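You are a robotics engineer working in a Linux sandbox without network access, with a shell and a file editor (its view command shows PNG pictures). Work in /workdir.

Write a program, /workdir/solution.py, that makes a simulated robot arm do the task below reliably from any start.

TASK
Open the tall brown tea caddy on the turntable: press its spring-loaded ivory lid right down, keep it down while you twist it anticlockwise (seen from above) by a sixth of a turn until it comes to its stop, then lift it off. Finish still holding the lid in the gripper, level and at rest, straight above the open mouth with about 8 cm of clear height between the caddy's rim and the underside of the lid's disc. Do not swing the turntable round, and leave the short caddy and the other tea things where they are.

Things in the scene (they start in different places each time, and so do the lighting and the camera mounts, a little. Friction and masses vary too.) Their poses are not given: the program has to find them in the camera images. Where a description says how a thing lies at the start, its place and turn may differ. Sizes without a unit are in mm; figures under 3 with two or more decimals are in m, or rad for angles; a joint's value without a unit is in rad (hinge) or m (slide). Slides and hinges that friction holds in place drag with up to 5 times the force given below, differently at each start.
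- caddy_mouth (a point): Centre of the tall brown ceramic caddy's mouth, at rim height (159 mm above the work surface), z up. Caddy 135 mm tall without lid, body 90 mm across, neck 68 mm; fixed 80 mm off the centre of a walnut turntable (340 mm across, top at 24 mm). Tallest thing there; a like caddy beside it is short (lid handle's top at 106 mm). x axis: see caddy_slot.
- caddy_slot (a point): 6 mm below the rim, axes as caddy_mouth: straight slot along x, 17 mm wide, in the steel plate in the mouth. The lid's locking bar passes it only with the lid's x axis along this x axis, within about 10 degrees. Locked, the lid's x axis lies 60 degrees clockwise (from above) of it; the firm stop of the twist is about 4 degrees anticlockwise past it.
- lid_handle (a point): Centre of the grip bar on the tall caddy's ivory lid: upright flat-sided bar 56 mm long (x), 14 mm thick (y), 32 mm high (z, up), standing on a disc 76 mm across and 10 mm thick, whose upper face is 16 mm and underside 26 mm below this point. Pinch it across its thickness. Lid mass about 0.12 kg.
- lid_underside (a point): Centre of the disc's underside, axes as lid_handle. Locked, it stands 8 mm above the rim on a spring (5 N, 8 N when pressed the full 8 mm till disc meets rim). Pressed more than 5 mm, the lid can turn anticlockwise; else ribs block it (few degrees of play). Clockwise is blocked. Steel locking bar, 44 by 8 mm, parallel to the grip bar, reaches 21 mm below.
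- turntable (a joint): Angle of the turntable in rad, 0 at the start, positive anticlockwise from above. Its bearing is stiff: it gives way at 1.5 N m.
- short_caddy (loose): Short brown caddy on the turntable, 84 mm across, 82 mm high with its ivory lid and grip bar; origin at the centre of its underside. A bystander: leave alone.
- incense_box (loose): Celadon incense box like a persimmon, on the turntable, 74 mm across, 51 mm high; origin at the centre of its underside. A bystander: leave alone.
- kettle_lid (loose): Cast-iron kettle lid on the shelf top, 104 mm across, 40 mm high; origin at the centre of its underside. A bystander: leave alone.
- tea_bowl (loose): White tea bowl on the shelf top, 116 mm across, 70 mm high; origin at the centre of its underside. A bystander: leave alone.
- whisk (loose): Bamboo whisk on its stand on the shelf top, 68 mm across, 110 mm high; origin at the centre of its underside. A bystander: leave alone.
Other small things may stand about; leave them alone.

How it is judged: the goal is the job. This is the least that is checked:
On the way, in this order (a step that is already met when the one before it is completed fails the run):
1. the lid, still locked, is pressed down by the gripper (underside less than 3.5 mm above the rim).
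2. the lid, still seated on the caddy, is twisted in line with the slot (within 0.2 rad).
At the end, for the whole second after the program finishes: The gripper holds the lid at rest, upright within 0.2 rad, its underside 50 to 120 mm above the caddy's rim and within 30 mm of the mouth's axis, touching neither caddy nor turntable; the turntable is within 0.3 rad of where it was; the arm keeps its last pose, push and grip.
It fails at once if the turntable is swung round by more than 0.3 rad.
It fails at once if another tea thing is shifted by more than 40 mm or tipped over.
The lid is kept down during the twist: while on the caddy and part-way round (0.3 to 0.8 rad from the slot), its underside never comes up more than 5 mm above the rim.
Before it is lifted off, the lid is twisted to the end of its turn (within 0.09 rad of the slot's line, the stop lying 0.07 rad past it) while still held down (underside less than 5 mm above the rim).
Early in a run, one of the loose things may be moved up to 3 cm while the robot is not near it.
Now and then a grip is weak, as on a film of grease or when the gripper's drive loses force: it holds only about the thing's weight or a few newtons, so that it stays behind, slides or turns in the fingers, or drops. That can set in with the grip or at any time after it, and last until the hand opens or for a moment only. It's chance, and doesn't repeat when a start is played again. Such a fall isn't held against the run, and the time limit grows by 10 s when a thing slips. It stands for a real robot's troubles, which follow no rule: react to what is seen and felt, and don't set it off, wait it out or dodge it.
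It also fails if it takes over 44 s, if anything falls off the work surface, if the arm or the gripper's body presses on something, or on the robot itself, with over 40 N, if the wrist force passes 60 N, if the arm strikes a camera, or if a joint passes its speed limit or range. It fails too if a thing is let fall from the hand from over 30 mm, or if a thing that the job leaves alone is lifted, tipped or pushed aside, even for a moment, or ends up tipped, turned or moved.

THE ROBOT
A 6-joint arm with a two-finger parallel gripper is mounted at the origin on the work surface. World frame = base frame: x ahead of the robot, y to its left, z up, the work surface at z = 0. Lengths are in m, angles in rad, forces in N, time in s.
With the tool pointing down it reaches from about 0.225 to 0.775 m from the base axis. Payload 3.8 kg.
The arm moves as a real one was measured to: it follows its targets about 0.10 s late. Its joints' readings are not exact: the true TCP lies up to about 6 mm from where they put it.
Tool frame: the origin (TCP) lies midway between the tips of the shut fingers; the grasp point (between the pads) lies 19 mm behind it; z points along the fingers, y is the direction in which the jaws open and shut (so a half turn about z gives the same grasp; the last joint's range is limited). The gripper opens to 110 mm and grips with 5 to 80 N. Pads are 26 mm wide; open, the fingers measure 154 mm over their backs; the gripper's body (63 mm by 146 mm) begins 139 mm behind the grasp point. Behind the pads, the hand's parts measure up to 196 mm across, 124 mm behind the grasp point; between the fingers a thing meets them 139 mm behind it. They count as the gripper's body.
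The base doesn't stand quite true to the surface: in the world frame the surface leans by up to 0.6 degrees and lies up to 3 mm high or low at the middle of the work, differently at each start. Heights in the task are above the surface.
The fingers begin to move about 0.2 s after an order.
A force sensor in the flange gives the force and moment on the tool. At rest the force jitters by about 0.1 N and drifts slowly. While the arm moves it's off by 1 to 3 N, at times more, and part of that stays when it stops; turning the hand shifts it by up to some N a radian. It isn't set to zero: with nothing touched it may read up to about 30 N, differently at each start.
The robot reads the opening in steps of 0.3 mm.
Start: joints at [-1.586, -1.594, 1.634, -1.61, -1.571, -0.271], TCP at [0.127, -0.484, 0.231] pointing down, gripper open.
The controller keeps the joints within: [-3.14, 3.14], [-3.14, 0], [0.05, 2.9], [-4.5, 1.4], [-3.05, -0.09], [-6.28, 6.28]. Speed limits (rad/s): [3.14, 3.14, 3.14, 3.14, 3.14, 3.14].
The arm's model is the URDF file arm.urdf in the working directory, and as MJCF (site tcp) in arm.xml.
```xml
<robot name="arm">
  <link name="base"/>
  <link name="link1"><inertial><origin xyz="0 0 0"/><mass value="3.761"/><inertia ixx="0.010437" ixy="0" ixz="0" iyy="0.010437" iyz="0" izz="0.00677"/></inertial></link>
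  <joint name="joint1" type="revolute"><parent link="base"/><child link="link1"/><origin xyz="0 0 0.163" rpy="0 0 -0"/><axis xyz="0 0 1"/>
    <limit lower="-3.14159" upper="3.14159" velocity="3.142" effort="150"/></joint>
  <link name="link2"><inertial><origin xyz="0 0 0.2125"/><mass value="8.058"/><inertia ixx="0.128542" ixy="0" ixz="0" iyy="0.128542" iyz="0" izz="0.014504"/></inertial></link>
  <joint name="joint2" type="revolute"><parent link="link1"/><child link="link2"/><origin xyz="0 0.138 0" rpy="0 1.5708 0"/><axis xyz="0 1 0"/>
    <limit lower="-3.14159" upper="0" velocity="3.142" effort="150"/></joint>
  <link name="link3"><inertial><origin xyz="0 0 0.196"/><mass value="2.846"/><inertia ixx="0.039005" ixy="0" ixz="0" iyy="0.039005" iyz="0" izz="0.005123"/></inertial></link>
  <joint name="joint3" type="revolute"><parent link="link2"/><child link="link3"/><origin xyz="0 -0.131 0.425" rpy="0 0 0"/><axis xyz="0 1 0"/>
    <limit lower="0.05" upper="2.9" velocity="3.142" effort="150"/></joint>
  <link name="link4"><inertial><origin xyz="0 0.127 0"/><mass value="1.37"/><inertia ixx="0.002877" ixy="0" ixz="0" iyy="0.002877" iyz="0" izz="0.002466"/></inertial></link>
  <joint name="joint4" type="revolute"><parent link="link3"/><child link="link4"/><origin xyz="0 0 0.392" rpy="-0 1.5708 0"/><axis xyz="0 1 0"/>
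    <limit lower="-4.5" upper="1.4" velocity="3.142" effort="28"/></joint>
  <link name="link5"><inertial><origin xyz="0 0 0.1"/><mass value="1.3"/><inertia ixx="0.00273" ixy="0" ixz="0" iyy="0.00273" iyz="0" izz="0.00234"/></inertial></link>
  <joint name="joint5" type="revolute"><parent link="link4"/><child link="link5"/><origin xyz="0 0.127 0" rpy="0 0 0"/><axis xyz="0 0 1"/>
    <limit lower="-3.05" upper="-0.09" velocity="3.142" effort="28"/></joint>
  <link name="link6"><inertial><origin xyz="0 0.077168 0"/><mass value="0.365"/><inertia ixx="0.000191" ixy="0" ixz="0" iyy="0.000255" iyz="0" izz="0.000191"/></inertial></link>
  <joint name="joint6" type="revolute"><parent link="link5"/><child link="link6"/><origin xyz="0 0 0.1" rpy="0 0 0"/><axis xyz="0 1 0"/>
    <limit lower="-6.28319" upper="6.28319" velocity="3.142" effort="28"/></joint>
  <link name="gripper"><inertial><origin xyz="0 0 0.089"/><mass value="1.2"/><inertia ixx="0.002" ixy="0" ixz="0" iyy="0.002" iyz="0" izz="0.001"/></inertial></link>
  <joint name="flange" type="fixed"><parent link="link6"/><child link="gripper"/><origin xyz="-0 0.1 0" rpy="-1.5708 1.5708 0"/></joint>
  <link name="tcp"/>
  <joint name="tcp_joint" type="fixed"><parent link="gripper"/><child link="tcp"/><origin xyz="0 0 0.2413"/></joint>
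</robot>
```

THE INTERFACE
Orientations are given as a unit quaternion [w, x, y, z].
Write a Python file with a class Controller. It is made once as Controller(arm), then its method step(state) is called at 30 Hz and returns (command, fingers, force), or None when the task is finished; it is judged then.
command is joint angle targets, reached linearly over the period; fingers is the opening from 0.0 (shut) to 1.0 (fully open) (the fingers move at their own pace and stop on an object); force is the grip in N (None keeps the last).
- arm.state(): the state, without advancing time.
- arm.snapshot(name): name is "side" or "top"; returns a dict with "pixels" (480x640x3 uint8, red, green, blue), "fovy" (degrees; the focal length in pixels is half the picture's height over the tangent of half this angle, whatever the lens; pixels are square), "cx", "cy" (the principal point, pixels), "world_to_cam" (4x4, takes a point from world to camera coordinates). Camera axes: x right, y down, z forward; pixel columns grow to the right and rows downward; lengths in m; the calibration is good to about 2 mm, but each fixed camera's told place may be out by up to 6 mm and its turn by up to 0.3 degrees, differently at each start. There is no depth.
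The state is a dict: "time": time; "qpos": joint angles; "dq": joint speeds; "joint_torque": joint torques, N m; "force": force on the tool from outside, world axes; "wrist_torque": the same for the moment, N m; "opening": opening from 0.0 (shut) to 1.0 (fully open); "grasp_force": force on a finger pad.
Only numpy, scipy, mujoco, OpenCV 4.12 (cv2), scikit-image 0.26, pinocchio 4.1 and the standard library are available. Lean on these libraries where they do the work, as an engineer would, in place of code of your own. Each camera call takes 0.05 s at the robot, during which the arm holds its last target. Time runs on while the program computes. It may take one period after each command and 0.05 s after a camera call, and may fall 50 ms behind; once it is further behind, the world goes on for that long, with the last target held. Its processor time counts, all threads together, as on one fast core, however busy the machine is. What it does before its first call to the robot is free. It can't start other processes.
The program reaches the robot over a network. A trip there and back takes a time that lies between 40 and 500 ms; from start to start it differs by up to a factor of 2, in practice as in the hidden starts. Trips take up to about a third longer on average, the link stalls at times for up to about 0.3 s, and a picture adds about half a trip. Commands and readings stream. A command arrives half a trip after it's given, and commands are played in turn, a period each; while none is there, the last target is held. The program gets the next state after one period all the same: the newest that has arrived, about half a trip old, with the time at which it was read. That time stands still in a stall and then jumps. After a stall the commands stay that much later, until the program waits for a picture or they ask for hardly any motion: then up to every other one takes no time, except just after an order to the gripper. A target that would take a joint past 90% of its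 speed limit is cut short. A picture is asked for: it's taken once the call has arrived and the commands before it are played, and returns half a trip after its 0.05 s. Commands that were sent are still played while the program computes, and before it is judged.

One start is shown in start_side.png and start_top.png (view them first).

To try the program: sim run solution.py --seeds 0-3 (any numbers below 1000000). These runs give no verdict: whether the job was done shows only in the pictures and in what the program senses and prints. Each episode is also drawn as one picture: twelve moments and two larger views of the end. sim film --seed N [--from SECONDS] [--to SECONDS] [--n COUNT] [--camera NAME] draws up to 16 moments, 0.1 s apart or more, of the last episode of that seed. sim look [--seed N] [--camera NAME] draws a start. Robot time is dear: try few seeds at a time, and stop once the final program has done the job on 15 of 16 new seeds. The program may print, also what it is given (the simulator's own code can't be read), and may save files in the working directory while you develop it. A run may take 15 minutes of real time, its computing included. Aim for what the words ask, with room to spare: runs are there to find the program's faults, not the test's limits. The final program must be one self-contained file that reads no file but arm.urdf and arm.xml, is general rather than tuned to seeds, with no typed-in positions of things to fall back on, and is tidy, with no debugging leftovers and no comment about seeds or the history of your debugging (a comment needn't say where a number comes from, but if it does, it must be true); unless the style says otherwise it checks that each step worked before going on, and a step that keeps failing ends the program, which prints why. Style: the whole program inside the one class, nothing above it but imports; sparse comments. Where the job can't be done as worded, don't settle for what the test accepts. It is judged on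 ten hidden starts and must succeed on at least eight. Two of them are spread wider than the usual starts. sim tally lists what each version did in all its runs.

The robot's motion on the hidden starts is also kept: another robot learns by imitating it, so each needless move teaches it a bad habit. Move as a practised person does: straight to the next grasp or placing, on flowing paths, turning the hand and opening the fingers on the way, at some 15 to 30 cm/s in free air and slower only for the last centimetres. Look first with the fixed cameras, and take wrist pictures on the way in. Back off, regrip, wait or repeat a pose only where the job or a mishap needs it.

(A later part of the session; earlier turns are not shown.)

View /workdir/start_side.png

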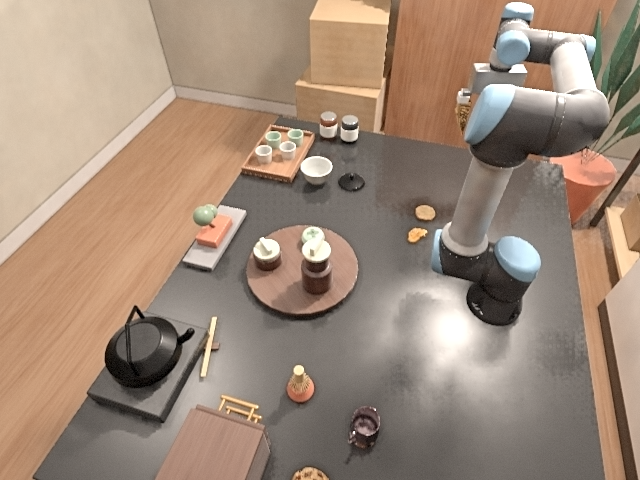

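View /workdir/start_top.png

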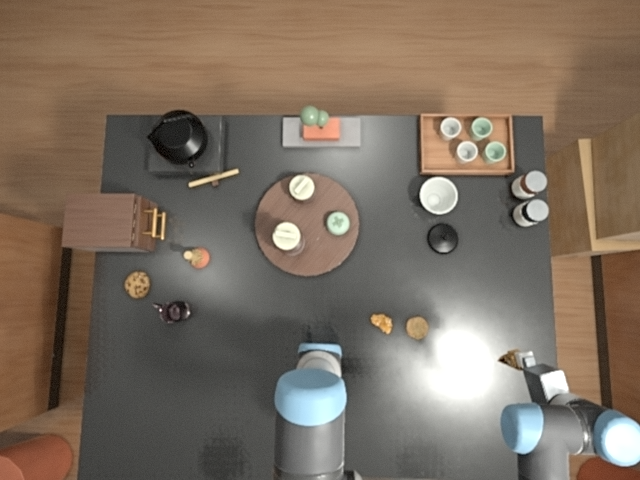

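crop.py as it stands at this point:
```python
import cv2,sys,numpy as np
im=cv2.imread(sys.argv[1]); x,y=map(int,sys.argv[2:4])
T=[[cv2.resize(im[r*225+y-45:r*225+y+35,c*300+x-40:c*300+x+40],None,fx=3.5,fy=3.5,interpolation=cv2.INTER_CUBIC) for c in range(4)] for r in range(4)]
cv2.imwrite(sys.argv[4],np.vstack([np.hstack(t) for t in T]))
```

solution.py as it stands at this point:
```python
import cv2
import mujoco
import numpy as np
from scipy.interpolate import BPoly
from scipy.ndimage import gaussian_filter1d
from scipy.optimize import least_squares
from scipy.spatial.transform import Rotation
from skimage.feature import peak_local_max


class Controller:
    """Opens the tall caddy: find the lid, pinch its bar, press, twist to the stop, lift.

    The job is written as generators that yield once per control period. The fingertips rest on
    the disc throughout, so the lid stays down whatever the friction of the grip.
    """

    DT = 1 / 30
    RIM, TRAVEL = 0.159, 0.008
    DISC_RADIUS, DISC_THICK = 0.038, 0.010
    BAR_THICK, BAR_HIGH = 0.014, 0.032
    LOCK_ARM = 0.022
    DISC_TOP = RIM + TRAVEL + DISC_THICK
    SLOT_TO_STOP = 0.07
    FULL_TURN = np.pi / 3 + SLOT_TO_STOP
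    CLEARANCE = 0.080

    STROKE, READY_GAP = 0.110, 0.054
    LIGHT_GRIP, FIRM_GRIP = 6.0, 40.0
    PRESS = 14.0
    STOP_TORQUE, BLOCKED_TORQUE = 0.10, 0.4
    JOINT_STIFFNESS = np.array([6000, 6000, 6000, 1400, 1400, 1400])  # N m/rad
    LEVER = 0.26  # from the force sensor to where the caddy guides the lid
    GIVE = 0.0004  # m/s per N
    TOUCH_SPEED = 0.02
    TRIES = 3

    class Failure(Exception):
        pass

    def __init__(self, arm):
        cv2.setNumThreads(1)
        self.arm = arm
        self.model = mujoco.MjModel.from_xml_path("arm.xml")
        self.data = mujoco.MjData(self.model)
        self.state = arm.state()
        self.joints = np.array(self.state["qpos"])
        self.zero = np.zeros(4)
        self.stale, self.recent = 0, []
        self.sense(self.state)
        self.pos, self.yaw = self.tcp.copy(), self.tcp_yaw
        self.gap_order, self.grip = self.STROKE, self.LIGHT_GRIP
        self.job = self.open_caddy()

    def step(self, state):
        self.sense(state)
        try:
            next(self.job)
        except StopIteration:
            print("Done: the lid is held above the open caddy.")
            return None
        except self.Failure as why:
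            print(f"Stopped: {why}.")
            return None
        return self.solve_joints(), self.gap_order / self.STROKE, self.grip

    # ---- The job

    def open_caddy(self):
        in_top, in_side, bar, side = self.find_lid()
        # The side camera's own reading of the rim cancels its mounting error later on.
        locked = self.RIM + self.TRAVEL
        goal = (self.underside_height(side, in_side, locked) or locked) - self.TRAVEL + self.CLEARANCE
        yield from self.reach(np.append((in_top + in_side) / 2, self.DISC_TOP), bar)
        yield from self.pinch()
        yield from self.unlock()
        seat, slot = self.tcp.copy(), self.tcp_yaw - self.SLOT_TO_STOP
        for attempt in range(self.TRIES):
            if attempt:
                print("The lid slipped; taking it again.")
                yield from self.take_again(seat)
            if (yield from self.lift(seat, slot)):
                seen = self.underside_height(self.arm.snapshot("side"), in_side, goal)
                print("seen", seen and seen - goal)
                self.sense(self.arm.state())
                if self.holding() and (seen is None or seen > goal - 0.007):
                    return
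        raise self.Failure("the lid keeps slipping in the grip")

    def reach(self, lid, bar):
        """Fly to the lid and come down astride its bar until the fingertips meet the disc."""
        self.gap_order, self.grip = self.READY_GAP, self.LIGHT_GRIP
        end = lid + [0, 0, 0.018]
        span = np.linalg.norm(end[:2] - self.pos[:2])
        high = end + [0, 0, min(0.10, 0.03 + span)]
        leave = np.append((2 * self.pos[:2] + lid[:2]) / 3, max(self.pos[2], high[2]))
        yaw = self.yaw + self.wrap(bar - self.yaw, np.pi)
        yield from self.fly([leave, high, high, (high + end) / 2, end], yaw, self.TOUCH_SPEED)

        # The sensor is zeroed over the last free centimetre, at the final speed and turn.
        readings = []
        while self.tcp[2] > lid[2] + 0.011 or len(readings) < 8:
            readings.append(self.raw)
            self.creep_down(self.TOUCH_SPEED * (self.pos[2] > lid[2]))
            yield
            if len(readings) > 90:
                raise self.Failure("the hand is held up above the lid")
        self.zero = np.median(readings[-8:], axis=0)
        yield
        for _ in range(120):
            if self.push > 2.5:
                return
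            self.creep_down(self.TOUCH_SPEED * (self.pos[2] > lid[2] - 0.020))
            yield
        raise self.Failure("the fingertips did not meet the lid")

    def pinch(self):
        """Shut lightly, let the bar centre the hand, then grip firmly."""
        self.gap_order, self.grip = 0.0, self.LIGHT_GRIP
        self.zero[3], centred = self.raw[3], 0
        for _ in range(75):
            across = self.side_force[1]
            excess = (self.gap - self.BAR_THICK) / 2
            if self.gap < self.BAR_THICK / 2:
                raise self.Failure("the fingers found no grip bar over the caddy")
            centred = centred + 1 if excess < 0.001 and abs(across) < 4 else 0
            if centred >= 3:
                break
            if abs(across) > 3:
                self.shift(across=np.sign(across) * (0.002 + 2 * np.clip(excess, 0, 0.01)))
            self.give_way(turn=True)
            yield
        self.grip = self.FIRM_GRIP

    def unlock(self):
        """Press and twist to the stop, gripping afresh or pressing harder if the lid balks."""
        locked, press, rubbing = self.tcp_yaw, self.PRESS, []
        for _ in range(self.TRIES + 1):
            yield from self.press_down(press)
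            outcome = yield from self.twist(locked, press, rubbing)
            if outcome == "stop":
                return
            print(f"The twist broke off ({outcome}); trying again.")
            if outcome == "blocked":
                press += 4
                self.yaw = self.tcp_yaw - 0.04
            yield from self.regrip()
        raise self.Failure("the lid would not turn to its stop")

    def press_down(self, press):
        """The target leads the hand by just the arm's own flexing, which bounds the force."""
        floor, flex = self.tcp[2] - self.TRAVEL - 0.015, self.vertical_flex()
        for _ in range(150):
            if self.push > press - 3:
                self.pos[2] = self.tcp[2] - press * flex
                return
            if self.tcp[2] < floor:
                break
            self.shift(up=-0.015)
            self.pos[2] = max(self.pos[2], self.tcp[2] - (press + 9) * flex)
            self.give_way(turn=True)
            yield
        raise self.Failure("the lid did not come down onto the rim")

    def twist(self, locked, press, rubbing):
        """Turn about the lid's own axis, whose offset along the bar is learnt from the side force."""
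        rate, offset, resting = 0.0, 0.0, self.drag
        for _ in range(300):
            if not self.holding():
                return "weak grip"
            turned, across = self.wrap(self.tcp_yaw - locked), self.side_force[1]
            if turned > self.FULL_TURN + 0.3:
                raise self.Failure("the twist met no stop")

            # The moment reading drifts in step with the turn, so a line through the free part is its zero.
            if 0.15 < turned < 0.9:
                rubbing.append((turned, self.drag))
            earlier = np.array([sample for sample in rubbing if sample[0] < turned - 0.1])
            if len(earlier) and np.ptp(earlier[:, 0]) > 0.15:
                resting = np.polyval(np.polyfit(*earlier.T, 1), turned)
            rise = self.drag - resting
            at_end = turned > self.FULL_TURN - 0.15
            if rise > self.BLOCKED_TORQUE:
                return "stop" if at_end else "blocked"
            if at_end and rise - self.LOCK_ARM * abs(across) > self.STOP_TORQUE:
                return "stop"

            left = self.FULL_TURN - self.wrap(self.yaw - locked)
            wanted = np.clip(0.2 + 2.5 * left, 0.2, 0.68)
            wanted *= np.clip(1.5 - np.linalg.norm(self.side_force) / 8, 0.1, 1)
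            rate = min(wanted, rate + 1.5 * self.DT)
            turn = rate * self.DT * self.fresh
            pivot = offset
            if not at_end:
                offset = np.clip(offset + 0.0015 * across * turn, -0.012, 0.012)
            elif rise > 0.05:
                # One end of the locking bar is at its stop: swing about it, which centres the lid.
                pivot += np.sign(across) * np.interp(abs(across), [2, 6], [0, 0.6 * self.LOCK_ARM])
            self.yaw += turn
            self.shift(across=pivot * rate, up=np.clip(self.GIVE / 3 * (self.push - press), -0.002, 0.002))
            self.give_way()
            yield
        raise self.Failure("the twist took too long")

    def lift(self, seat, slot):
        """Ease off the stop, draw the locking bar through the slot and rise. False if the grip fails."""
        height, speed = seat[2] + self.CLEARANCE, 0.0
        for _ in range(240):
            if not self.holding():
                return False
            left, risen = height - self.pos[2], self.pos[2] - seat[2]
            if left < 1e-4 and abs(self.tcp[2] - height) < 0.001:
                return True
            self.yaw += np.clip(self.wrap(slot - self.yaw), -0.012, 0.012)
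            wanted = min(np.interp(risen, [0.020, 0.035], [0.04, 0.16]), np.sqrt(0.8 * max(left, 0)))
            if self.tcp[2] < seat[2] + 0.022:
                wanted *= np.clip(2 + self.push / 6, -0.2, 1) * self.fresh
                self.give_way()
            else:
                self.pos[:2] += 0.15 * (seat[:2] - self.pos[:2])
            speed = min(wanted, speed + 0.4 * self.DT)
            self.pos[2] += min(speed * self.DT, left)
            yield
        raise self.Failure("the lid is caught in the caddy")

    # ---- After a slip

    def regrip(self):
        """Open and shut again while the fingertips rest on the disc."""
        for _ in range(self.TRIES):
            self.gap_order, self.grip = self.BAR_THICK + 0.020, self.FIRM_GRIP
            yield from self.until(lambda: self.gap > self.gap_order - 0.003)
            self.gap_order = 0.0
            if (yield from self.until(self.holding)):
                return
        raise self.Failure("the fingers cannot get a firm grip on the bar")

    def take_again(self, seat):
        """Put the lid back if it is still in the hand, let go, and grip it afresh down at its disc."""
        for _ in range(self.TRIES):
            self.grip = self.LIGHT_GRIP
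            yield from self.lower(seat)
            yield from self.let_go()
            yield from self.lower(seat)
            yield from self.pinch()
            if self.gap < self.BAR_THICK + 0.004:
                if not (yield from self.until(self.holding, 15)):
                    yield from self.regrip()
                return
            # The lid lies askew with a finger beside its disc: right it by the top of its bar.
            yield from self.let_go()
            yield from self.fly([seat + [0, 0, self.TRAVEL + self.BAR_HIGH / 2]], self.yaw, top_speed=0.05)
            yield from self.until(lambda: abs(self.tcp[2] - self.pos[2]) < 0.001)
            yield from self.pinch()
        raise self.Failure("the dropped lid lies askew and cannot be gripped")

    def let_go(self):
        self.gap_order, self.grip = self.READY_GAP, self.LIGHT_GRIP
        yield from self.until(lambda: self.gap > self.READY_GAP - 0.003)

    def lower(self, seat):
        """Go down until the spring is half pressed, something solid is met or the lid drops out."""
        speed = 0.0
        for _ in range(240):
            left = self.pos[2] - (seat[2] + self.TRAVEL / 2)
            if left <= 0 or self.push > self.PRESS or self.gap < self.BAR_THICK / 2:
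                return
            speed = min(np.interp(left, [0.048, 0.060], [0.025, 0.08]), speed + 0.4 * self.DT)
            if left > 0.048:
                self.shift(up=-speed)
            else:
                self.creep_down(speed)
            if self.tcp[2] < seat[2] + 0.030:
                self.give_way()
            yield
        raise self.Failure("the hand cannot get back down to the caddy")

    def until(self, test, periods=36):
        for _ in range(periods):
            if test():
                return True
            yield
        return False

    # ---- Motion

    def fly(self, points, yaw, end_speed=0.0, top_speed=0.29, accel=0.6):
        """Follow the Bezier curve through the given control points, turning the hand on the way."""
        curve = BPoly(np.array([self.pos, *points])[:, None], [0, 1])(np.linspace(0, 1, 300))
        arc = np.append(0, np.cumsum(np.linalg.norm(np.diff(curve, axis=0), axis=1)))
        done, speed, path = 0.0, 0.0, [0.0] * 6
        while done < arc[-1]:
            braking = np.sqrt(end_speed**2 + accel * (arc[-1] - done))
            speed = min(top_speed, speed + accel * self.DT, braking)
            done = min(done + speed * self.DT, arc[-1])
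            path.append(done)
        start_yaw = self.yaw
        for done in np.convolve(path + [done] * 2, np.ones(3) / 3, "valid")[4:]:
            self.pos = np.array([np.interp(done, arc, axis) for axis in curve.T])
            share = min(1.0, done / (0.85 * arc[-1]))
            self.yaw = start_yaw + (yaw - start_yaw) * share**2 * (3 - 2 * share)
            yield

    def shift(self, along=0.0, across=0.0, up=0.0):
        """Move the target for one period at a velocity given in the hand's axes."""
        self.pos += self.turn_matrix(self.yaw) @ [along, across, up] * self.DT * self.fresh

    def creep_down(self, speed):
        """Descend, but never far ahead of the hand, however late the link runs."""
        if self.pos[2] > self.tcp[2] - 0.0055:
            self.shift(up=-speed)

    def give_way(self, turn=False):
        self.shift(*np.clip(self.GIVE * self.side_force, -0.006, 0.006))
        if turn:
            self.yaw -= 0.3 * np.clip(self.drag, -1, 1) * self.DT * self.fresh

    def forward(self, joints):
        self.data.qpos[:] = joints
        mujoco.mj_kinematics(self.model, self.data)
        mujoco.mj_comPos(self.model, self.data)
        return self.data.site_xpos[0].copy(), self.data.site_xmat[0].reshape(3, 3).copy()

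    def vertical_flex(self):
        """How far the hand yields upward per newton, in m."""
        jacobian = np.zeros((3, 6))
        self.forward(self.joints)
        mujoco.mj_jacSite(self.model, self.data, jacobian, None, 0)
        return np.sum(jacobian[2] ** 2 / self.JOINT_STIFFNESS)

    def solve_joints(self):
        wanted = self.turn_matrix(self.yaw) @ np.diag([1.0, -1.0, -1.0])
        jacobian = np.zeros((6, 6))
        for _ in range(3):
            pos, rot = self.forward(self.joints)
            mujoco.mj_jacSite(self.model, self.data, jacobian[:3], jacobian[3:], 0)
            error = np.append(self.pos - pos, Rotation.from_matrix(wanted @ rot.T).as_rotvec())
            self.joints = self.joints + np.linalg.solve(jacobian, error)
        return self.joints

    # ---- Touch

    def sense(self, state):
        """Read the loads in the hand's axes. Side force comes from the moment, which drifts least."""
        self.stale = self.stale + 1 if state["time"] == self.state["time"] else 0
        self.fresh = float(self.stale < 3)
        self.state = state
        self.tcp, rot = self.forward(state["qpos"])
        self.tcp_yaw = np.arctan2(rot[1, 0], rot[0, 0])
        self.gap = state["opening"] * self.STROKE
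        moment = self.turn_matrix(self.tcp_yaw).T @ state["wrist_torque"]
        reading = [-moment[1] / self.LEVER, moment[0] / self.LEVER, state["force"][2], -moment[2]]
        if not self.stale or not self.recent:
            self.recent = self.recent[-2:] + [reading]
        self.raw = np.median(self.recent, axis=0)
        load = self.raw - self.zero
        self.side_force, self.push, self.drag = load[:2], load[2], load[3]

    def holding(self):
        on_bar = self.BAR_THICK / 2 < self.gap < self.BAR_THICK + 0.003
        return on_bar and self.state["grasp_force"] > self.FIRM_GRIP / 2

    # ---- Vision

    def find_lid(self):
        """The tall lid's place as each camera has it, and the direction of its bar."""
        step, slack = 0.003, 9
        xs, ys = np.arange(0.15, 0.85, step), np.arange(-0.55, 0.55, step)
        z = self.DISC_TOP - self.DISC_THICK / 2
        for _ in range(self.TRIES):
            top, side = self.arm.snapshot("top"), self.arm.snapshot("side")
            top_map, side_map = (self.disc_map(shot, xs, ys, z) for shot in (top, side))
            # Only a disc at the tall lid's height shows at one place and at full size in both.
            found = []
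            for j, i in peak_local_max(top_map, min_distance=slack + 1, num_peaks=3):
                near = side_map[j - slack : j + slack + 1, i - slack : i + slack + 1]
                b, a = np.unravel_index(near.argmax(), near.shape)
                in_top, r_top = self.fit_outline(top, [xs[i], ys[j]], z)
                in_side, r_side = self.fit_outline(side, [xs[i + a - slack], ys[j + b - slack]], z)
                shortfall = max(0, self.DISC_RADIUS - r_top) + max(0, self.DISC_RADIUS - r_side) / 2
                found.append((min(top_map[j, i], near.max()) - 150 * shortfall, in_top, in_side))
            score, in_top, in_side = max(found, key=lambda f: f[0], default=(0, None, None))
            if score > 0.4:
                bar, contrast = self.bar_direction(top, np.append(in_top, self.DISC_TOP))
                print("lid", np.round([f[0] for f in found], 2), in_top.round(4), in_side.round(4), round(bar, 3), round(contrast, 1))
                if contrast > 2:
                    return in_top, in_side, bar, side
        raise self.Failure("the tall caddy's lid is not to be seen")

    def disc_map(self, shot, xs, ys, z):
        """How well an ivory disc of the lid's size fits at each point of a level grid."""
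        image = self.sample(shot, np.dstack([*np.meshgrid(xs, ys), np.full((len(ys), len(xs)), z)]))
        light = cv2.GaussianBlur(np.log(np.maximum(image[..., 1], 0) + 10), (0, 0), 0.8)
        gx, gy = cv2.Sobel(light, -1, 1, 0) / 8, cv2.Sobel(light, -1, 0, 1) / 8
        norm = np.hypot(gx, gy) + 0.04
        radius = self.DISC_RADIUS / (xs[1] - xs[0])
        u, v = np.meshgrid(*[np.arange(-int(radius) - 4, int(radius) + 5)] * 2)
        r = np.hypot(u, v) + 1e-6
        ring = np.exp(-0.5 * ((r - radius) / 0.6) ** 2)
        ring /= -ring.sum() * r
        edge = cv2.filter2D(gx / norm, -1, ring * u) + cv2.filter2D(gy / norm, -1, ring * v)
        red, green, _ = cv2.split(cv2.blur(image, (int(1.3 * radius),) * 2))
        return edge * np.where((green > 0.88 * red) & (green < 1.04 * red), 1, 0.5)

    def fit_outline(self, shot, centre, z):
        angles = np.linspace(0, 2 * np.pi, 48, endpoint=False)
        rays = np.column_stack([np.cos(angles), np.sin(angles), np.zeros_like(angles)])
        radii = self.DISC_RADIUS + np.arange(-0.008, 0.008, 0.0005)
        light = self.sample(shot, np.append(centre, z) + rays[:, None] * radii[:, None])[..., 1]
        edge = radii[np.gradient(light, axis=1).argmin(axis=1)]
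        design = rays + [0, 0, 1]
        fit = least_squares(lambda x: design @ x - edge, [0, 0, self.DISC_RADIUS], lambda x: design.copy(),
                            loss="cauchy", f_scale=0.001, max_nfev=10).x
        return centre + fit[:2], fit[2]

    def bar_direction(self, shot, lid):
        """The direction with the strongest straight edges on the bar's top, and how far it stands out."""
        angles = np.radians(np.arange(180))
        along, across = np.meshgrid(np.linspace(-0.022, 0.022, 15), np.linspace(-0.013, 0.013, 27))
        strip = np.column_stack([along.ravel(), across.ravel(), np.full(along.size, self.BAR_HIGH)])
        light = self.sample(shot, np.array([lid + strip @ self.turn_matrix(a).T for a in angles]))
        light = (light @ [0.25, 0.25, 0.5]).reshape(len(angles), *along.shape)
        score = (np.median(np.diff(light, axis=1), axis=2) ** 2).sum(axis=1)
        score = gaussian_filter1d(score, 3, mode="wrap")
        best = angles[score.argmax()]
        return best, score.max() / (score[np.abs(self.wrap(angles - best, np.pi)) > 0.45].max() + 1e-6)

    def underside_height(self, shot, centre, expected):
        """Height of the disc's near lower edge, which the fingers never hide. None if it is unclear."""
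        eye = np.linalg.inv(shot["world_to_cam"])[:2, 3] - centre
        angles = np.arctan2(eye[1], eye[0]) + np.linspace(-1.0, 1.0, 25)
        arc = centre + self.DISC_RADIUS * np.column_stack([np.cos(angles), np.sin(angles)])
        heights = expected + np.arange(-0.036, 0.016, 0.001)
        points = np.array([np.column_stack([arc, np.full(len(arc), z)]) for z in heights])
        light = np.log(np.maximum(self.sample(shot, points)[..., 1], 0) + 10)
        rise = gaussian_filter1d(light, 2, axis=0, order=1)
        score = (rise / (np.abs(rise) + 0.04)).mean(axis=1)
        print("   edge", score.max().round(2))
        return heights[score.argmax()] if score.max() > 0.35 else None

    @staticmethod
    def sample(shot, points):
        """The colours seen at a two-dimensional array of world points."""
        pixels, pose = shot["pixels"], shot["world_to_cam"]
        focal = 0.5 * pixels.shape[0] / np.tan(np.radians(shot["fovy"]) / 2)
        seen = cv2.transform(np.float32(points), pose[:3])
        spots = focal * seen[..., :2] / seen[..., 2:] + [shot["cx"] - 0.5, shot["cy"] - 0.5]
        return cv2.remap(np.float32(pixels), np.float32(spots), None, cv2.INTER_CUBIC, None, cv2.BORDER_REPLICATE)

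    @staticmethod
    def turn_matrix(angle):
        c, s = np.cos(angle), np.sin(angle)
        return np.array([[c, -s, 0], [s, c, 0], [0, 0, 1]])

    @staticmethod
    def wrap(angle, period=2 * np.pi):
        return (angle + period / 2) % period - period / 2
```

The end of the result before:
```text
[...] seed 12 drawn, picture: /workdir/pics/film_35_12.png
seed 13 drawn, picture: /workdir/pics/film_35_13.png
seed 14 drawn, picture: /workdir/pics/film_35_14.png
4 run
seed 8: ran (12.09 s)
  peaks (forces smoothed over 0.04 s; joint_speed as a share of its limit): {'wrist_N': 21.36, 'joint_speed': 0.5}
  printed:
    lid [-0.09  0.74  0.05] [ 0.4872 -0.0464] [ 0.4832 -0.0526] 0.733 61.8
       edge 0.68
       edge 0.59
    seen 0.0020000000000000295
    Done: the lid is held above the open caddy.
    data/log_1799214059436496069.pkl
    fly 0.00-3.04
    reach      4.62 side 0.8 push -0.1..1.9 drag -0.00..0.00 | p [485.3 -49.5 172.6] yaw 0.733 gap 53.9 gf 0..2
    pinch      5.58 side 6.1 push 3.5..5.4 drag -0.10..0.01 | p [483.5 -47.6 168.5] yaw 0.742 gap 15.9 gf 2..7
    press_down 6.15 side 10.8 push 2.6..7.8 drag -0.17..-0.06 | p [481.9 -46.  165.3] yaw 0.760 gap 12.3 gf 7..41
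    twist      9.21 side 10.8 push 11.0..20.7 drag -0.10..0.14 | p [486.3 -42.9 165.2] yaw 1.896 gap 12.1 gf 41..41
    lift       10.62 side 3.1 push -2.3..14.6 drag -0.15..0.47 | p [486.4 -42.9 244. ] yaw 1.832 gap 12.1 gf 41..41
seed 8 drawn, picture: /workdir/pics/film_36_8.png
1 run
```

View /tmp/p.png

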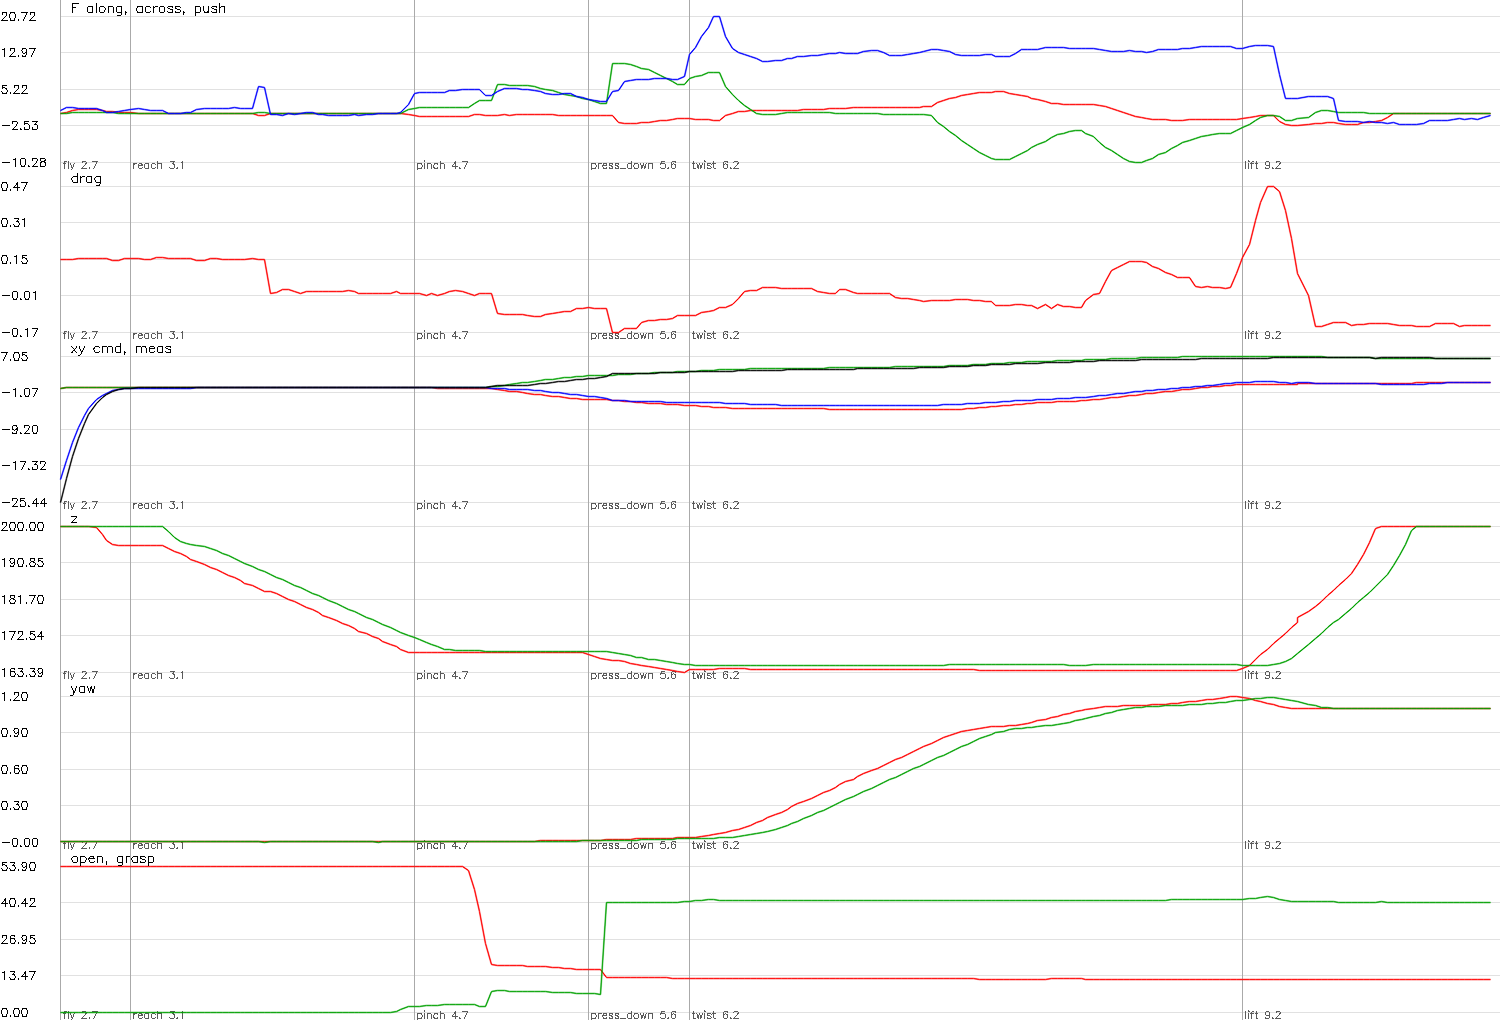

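```bash
cd /workdir; python - <<'E'
s=open('solution.py').read()
a=s.index("    def open_caddy"); b=s.index("    def reach")
s=s[:a]+'''    def open_caddy(self):
        in_top, in_side, bar = self.find_lid()
        lid = in_top if in_side is None else (in_top + in_side) / 2
        yield from self.reach(np.append(lid, self.DISC_TOP), bar)
        yield from self.pinch()
        yield from self.unlock()
        seat, slot = self.tcp.copy(), self.tcp_yaw - self.SLOT_TO_STOP
        for attempt in range(self.TRIES):
            if attempt:
                print("The lid slipped; taking it again.")
                yield from self.take_again(seat)
            if (yield from self.lift(seat, slot)) and not self.lid_hangs_low(in_side):
                self.sense(self.arm.state())
                if self.holding():
                    return
        raise self.Failure("the lid keeps slipping in the grip")

'''+s[b:]
s=s.replace('''            self.creep_down(self.TOUCH_SPEED * (self.pos[2] > lid[2]))
''','''            self.shift(up=-self.TOUCH_SPEED * (self.pos[2] > lid[2] + 0.004))
''')
s=s.replace('''        span = np.linalg.norm(end[:2] - self.pos[:2])
        high = end + [0, 0, min(0.10, 0.03 + span)]
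''','''        high = end + [0, 0, 0.10]
''')
a=s.index("    def find_lid"); b=s.index("    def disc_map")
s=s[:a]+'''    def find_lid(self):
        """The tall lid's place in each camera (None if glare hides it from the side) and its bar's direction."""
        step, slack = 0.003, 9
        xs, ys = np.arange(0.15, 0.85, step), np.arange(-0.55, 0.55, step)
        z = self.DISC_TOP - self.DISC_THICK / 2
        for _ in range(self.TRIES):
            top, side = self.arm.snapshot("top"), self.arm.snapshot("side")
            top_map, side_map = (self.disc_map(shot, xs, ys, z) for shot in (top, side))
            # Only a disc at the tall lid's height shows at full size and at one place in both cameras.
            found = []
            for j, i in peak_local_max(top_map, min_distance=slack + 1, num_peaks=3):
                near = side_map[j - slack : j + slack + 1, i - slack : i + slack + 1]
                b, a = np.unravel_index(near.argmax(), near.shape)
                in_top, radius = self.fit_outline(top, [xs[i], ys[j]], z)
                in_side, _ = self.fit_outline(side, [xs[i + a - slack], ys[j + b - slack]], z)
                score = 0.7 * top_map[j, i] + 0.3 * near.max() - 200 * max(0, self.DISC_RADIUS - radius)
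                found.append((score, in_top, in_side if near.max() > 0.45 else None))
            score, in_top, in_side = max(found, key=lambda f: f[0], default=(0, None, None))
            if score > 0.55:
                bar, contrast = self.bar_direction(top, np.append(in_top, self.DISC_TOP))
                self.dbg = (np.round(sorted(f[0] for f in found), 2), in_top.round(4), in_side if in_side is None else in_side.round(4), round(contrast, 1))
                if contrast > 2:
                    return in_top, in_side, bar
        raise self.Failure("the tall caddy's lid is not to be seen")

'''+s[b:]
a=s.index("    def underside_height"); b=s.index("    @staticmethod\n    def sample")
s=s[:a]+'''    def lid_hangs_low(self, in_side):
        """Whether the disc's near lower edge, which the fingers never hide, is seen to have slid down."""
        if in_side is None:
            return False
        shot = self.arm.snapshot("side")
        eye = np.linalg.inv(shot["world_to_cam"])[:2, 3] - in_side
        angles = np.arctan2(eye[1], eye[0]) + np.linspace(-1.0, 1.0, 25)
        arc = in_side + self.DISC_RADIUS * np.column_stack([np.cos(angles), np.sin(angles)])
        sags = np.arange(0.040, -0.012, -0.001)
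        points = [np.column_stack([arc, np.full(len(arc), self.RIM + self.CLEARANCE - sag)]) for sag in sags]
        light = np.log(np.maximum(self.sample(shot, np.array(points))[..., 1], 0) + 10)
        rise = gaussian_filter1d(light, 2, axis=0, order=1)
        score = (rise / (np.abs(rise) + 0.04)).mean(axis=1)
        self.dbg2 = (score.max().round(2), sags[score.argmax()].round(3))
        return score.max() > 0.35 and sags[score.argmax()] > 0.0105

'''+s[b:]
open('solution.py','w').write(s)
s=open('wrap.py').read().replace("print(f)","print(f, self.dbg, getattr(self,'dbg2',0))")
open('wrap.py','w').write(s)
E
cat > t12.py <<'E'
import pickle,glob,numpy as np,cv2,solution,vis
class A:
    def state(s): return pickle.load(open(sorted(glob.glob('data/cap*'))[0],'rb'))['s0']
c=solution.Controller(A()); T=[]
for f in sorted(glob.glob('data/cap*')):
    d=pickle.load(open(f,'rb')); c.arm.snapshot=lambda n:d[n]; a,b,bar=c.find_lid(); r=c.dbg
    u,v=vis.V.project(d['side'],np.r_[b,.177]); im=d['side']['pixels'].astype(float); Y,X=np.mgrid[:480,:640]
    lid=cv2.GaussianBlur(np.float32(im[...,1]>.62*im[int(v)-6:int(v)+6,int(u)-6:int(u)+6,1].max()),(3,3),.5)*(np.hypot(X-u,Y-v)<20)
    w=(np.clip((v+5-Y)/4,0,1)*(1-lid)*np.clip(2-np.hypot(X-u,Y-v)/40,0,1))[...,None]
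    d['side']['pixels']=(im*(1-w)+255*w).astype(np.uint8)
    try: a2,b2,_=c.find_lid(); print(r[0],'| glare',c.dbg[0],(a2-a).round(4),b2 if b2 is None else (b2-b).round(4))
    except Exception as e: print(r[0],e)
E
python t12.py
```

```text
[0.42 0.52 0.79] | glare [0.42 0.52 0.74] [0. 0.] [-0.0001  0.0023]
[0.34 0.39 0.82] | glare [0.35 0.39 0.76] [0. 0.] [-0.0006  0.0009]
[-0.1   0.42  0.8 ] | glare [-0.1   0.44  0.74] [0. 0.] [-0.0014  0.0019]
[0.31 0.5  0.81] | glare [0.31 0.5  0.65] [0. 0.] None
[0.37 0.46 0.81] | glare [0.36 0.46 0.75] [0. 0.] [-0.0009  0.001 ]
[0.41 0.52 0.78] | glare [0.37 0.52 0.68] [0. 0.] None
[0.35 0.4  0.81] | glare [0.33 0.4  0.71] [0. 0.] None
[0.28 0.31 0.81] | glare [0.29 0.31 0.64] [0. 0.] None
[0.37 0.38 0.83] | glare [0.37 0.38 0.75] [0. 0.] [-0.0002  0.0017]
[0.3  0.43 0.8 ] | glare [0.3  0.43 0.75] [0. 0.] [-0.0005  0.0023]
[0.42 0.48 0.79] | glare [0.43 0.48 0.69] [0. 0.] None
[0.31 0.4  0.79] | glare [0.31 0.41 0.73] [0. 0.] [-0.001   0.0035]
[-0.42  0.33  0.8 ] | glare [-0.42  0.3   0.76] [0. 0.] [ 0.0017 -0.0002]
[0.32 0.33 0.81] | glare [0.32 0.33 0.74] [0. 0.] [0.     0.0026]
[0.32 0.38 0.82] | glare [0.32 0.38 0.67] [0. 0.] None
[0.06 0.28 0.79] | glare [0.06 0.28 0.78] [0. 0.] [0. 0.]
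```

```bash
cd /workdir; for p in "0.045 7 7" "0.07 12 10" "0.03 3 9"; do set -- $p; (cat solution.py wrap.py drop.py; echo "H=$1; LEN=$2") > dev.py; sim run dev.py --seeds $3; done
cat > weak.py <<'E'
_B2=Controller
class Controller(_B2):
    y0=None; done=False
    def tamper(self,out):
        if self.phase()=='twist' and self.y0 is None: self.y0=self.yaw
        if self.y0 is not None and self.yaw>self.y0+.5 and not self.done:
            if out[1]>.2: self.done=True
            else: return out[0],0.015/0.11,5.
        return out
E
cat solution.py wrap.py weak.py > dev.py; sim run dev.py --seeds 15; python plot.py
```

View /tmp/p.png

```text
seed 7: ran (18.47 s)
  peaks (forces smoothed over 0.04 s; joint_speed as a share of its limit): {'wrist_N': 21.89, 'joint_speed': 0.51}
  printed:
    The lid slipped; taking it again.
    Done: the lid is held above the open caddy.
    data/log_1799214159568276399.pkl (array([0.41, 0.52, 0.78]), array([0.6355, 0.0593]), array([0.6403, 0.0614]), np.float64(145.4)) (np.float32(0.61), np.float64(0.004))
    fly 0.00-3.64
    reach      4.91 side 0.0 push 0.7..0.7 drag 0.00..0.00 | p [637.9  60.4 175.7] yaw 0.367 gap 53.9 gf 0..2
    pinch      6.01 side 6.3 push 3.6..5.8 drag -0.07..0.00 | p [637.3  62.4 170.8] yaw 0.374 gap 14.1 gf 2..8
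    press_down 6.67 side 3.7 push 5.0..8.7 drag -0.05..-0.02 | p [636.9  63.6 167.6] yaw 0.382 gap 12.1 gf 8..41
    twist      9.38 side 11.9 push 12.3..20.4 drag -0.07..0.24 | p [634.7  64.5 167.5] yaw 1.556 gap 12.1 gf 41..42
    lift       10.57 side 7.4 push -2.5..15.6 drag -0.12..0.23 | p [633.7  64.4 223.1] yaw 1.488 gap 12.1 gf 41..41
    lower      10.88 side 0.9 push -0.1..0.9 drag -0.12..-0.11 | p [634.6  64.4 246.2] yaw 1.488 gap 7.1 gf 0..0
    until      11.37 side 0.9 push -1.9..0.8 drag -0.12..-0.10 | p [634.4  64.4 230. ] yaw 1.488 gap 32.5 gf 0..0
    lower      13.97 side 15.7 push -0.4..8.2 drag -0.12..-0.09 | p [636.8  64.  176.9] yaw 1.487 gap 55.7 gf 0..6
    pinch      15.57 side 16.8 push 4.8..11.3 drag -0.01..0.03 | p [638.2  64.  171.2] yaw 1.484 gap 14.1 gf 4..7
    until      15.71 side 3.9 push 5.1..5.1 drag 0.01..0.03 | p [637.6  64.  171.2] yaw 1.483 gap 13.9 gf 7..7
    lift       17.01 side 6.7 push -2.3..5.5 drag -0.01..0.10 | p [635.   64.4 246.1] yaw 1.488 gap 12.1 gf 40..40
seed 7 drawn, picture: /workdir/pics/film_37_7.png
1 run
seed 10: ran (16.75 s)
  peaks (forces smoothed over 0.04 s; joint_speed as a share of its limit): {'wrist_N': 21.21, 'joint_speed': 0.21}
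  printed:
    The lid slipped; taking it again.
    Done: the lid is held above the open caddy.
    data/log_1799214184713298844.pkl (array([0.31, 0.4 , 0.79]), array([ 0.5864, -0.0623]), array([ 0.5837, -0.0523]), np.float64(67.8)) (np.float32(0.71), np.float64(0.005))
    fly 0.00-3.27
    reach      4.65 side 0.6 push -0.3..0.9 drag 0.00..0.00 | p [585.1 -57.3 173.6] yaw 3.072 gap 53.9 gf 0..2
    pinch      5.22 side 1.2 push 2.9..4.6 drag -0.01..0.01 | p [585.3 -57.3 168.9] yaw 3.072 gap 13.6 gf 2..8
    press_down 6.25 side 2.5 push 4.5..10.7 drag -0.01..0.01 | p [585.4 -57.2 165.7] yaw 3.072 gap 11.8 gf 8..42
    twist      8.75 side 4.1 push 11.5..20.8 drag -0.01..0.62 | p [585.6 -55.5 165.9] yaw -2.047 gap 12.1 gf 42..43
    lift       10.12 side 3.6 push -3.4..13.9 drag 0.43..1.07 | p [585.5 -55.5 242.6] yaw -2.111 gap 11.8 gf 41..41
    lower      10.54 side 1.0 push -1.4..-0.4 drag 0.44..0.46 | p [585.6 -55.6 236.5] yaw -2.110 gap 13.6 gf 0..0
    until      11.07 side 1.1 push -0.9..0.1 drag 0.43..0.45 | p [585.6 -55.5 220.8] yaw -2.111 gap 49.6 gf 0..0
    lower      13.25 side 2.0 push -0.8..3.0 drag 0.43..0.47 | p [585.4 -55.6 174.5] yaw -2.110 gap 53.9 gf 0..2
    pinch      13.78 side 3.5 push 2.8..5.0 drag -0.00..0.01 | p [585.1 -55.5 169.6] yaw -2.115 gap 13.6 gf 2..8
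    until      13.92 side 1.9 push 4.7..5.0 drag -0.01..0.00 | p [585.  -55.5 169.7] yaw -2.115 gap 13.6 gf 8..8
    lift       15.22 side 1.3 push -4.2..4.9 drag -0.01..0.02 | p [585.5 -55.5 244.2] yaw -2.111 gap 11.8 gf 41..41
seed 10 drawn, picture: /workdir/pics/film_38_10.png
1 run
seed 9: ran (14.8 s)
  peaks (forces smoothed over 0.04 s; joint_speed as a share of its limit): {'wrist_N': 18.1, 'joint_speed': 0.5}
  printed:
    The lid slipped; taking it again.
    Stopped: the fingers found no grip bar over the caddy.
    data/log_1799214206726929270.pkl (array([0.3 , 0.43, 0.8 ]), array([0.5229, 0.0039]), array([0.5146, 0.0177]), np.float64(99.7)) 0
    fly 0.00-3.23
    reach      4.61 side 0.2 push -0.1..0.6 drag -0.00..-0.00 | p [518.8  10.8 172.2] yaw 0.663 gap 53.9 gf 0..2
    pinch      5.11 side 1.9 push 4.3..5.4 drag 0.00..0.02 | p [519.   10.6 168.9] yaw 0.663 gap 13.6 gf 2..8
    press_down 5.88 side 3.0 push 5.0..9.1 drag -0.03..0.02 | p [519.4  10.2 164.5] yaw 0.664 gap 11.8 gf 8..41
    twist      8.94 side 9.7 push 11.4..17.1 drag -0.03..0.49 | p [513.   10.  164.5] yaw 1.855 gap 12.1 gf 42..42
    lift       9.94 side 3.9 push -1.9..13.3 drag 0.16..0.81 | p [512.1  10.2 204.9] yaw 1.791 gap 11.8 gf 41..41
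    lower      10.07 side 0.1 push -1.8..-0.6 drag 0.15..0.16 | p [512.6  10.1 222.6] yaw 1.791 gap 13.1 gf 0..0
    until      10.57 side 0.2 push -0.7..2.0 drag 0.15..0.17 | p [512.6  10.1 226.8] yaw 1.791 gap 50.4 gf 0..0
    lower      12.91 side 0.2 push -0.9..0.5 drag 0.14..0.17 | p [512.7  10.  173.1] yaw 1.791 gap 53.9 gf 0..0
    pinch      13.38 side 0.2 push -0.4..0.4 drag -0.01..0.00 | p [512.7  10.  167.6] yaw 1.790 gap 13.1 gf 0..0
seed 9 drawn, picture: /workdir/pics/film_39_9.png
1 run
seed 15: ran (14.63 s)
  peaks (forces smoothed over 0.04 s; joint_speed as a share of its limit): {'wrist_N': 21.83, 'joint_speed': 0.23}
  printed:
    The twist broke off (weak grip); trying again.
    The twist broke off (weak grip); trying again.
    Done: the lid is held above the open caddy.
    data/log_1799214229757256752.pkl (array([0.06, 0.28, 0.79]), array([0.598 , 0.0353]), array([0.5934, 0.0382]), np.float64(60.8)) (np.float32(0.57), np.float64(-0.004))
    fly 0.00-3.50
    reach      4.93 side 0.2 push -0.3..1.7 drag -0.00..0.01 | p [595.8  36.7 170.8] yaw 2.409 gap 53.9 gf 0..2
    pinch      5.40 side 1.4 push 3.6..5.1 drag -0.01..0.01 | p [595.8  36.8 167.5] yaw 2.408 gap 13.6 gf 2..8
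    press_down 6.03 side 0.7 push 4.7..6.4 drag -0.02..0.01 | p [595.9  36.8 162.9] yaw 2.408 gap 11.8 gf 8..42
    twist      7.37 side 4.7 push 12.3..20.2 drag -0.00..0.09 | p [596.2  36.7 162.9] yaw 2.838 gap 11.8 gf 42..42
    until      8.40 side 2.2 push 11.4..14.0 drag 0.07..0.10 | p [596.1  36.9 162.6] yaw 3.059 gap 19.9 gf 5..6
    twist      8.53 side 1.3 push 11.6..11.6 drag 0.08..0.09 | p [596.1  36.9 162.6] yaw 3.059 gap 11.8 gf 42..42
    until      9.57 side 1.4 push 6.9..8.3 drag 0.07..0.10 | p [595.9  36.9 162. ] yaw 3.076 gap 19.9 gf 4..4
    press_down 9.89 side 0.8 push 8.0..10.7 drag 0.08..0.10 | p [595.9  36.9 161.8] yaw 3.075 gap 11.8 gf 42..42
    twist      11.67 side 5.6 push 11.8..21.8 drag 0.04..0.35 | p [596.5  36.5 161.9] yaw -2.684 gap 11.8 gf 42..42
    lift       13.13 side 5.5 push -3.1..14.3 drag 0.13..0.72 | p [596.6  36.4 240.1] yaw -2.749 gap 11.8 gf 41..41
seed 15 drawn, picture: /workdir/pics/film_40_15.png
1 run
```

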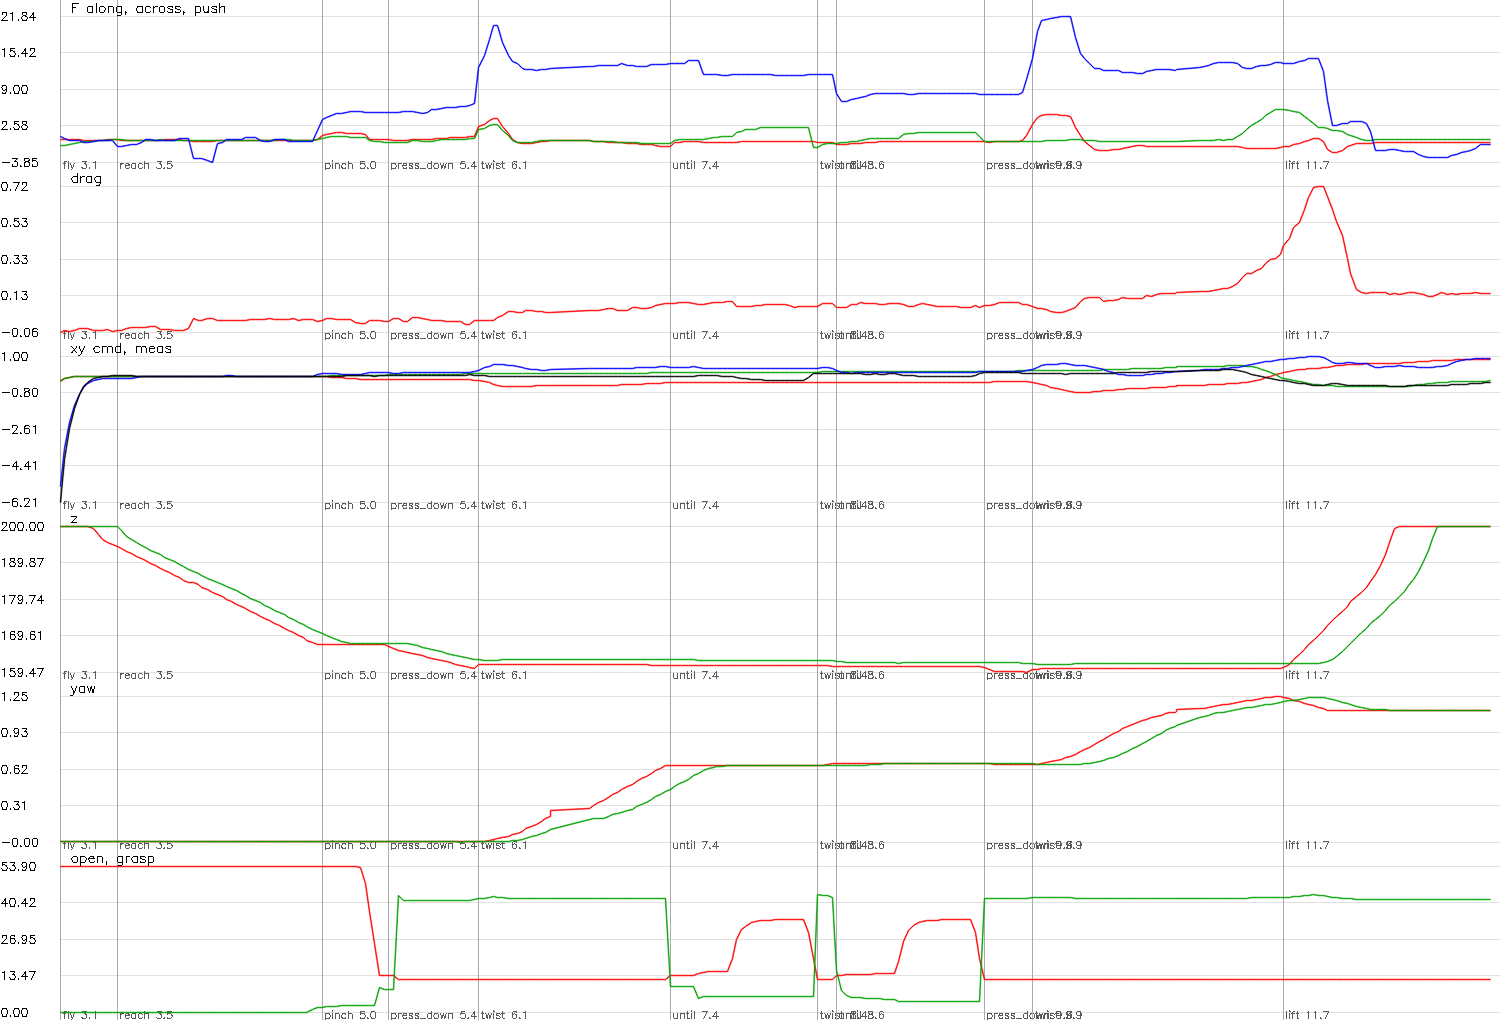

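```bash
cd /workdir; sim film --seed 9 --from 9.8 --to 11.3 --n 16 --camera side; python crop.py pics/part_4_9.png 155 115 /tmp/a.png
```

View /tmp/a.png

```text
picture: /workdir/pics/part_4_9.png
```

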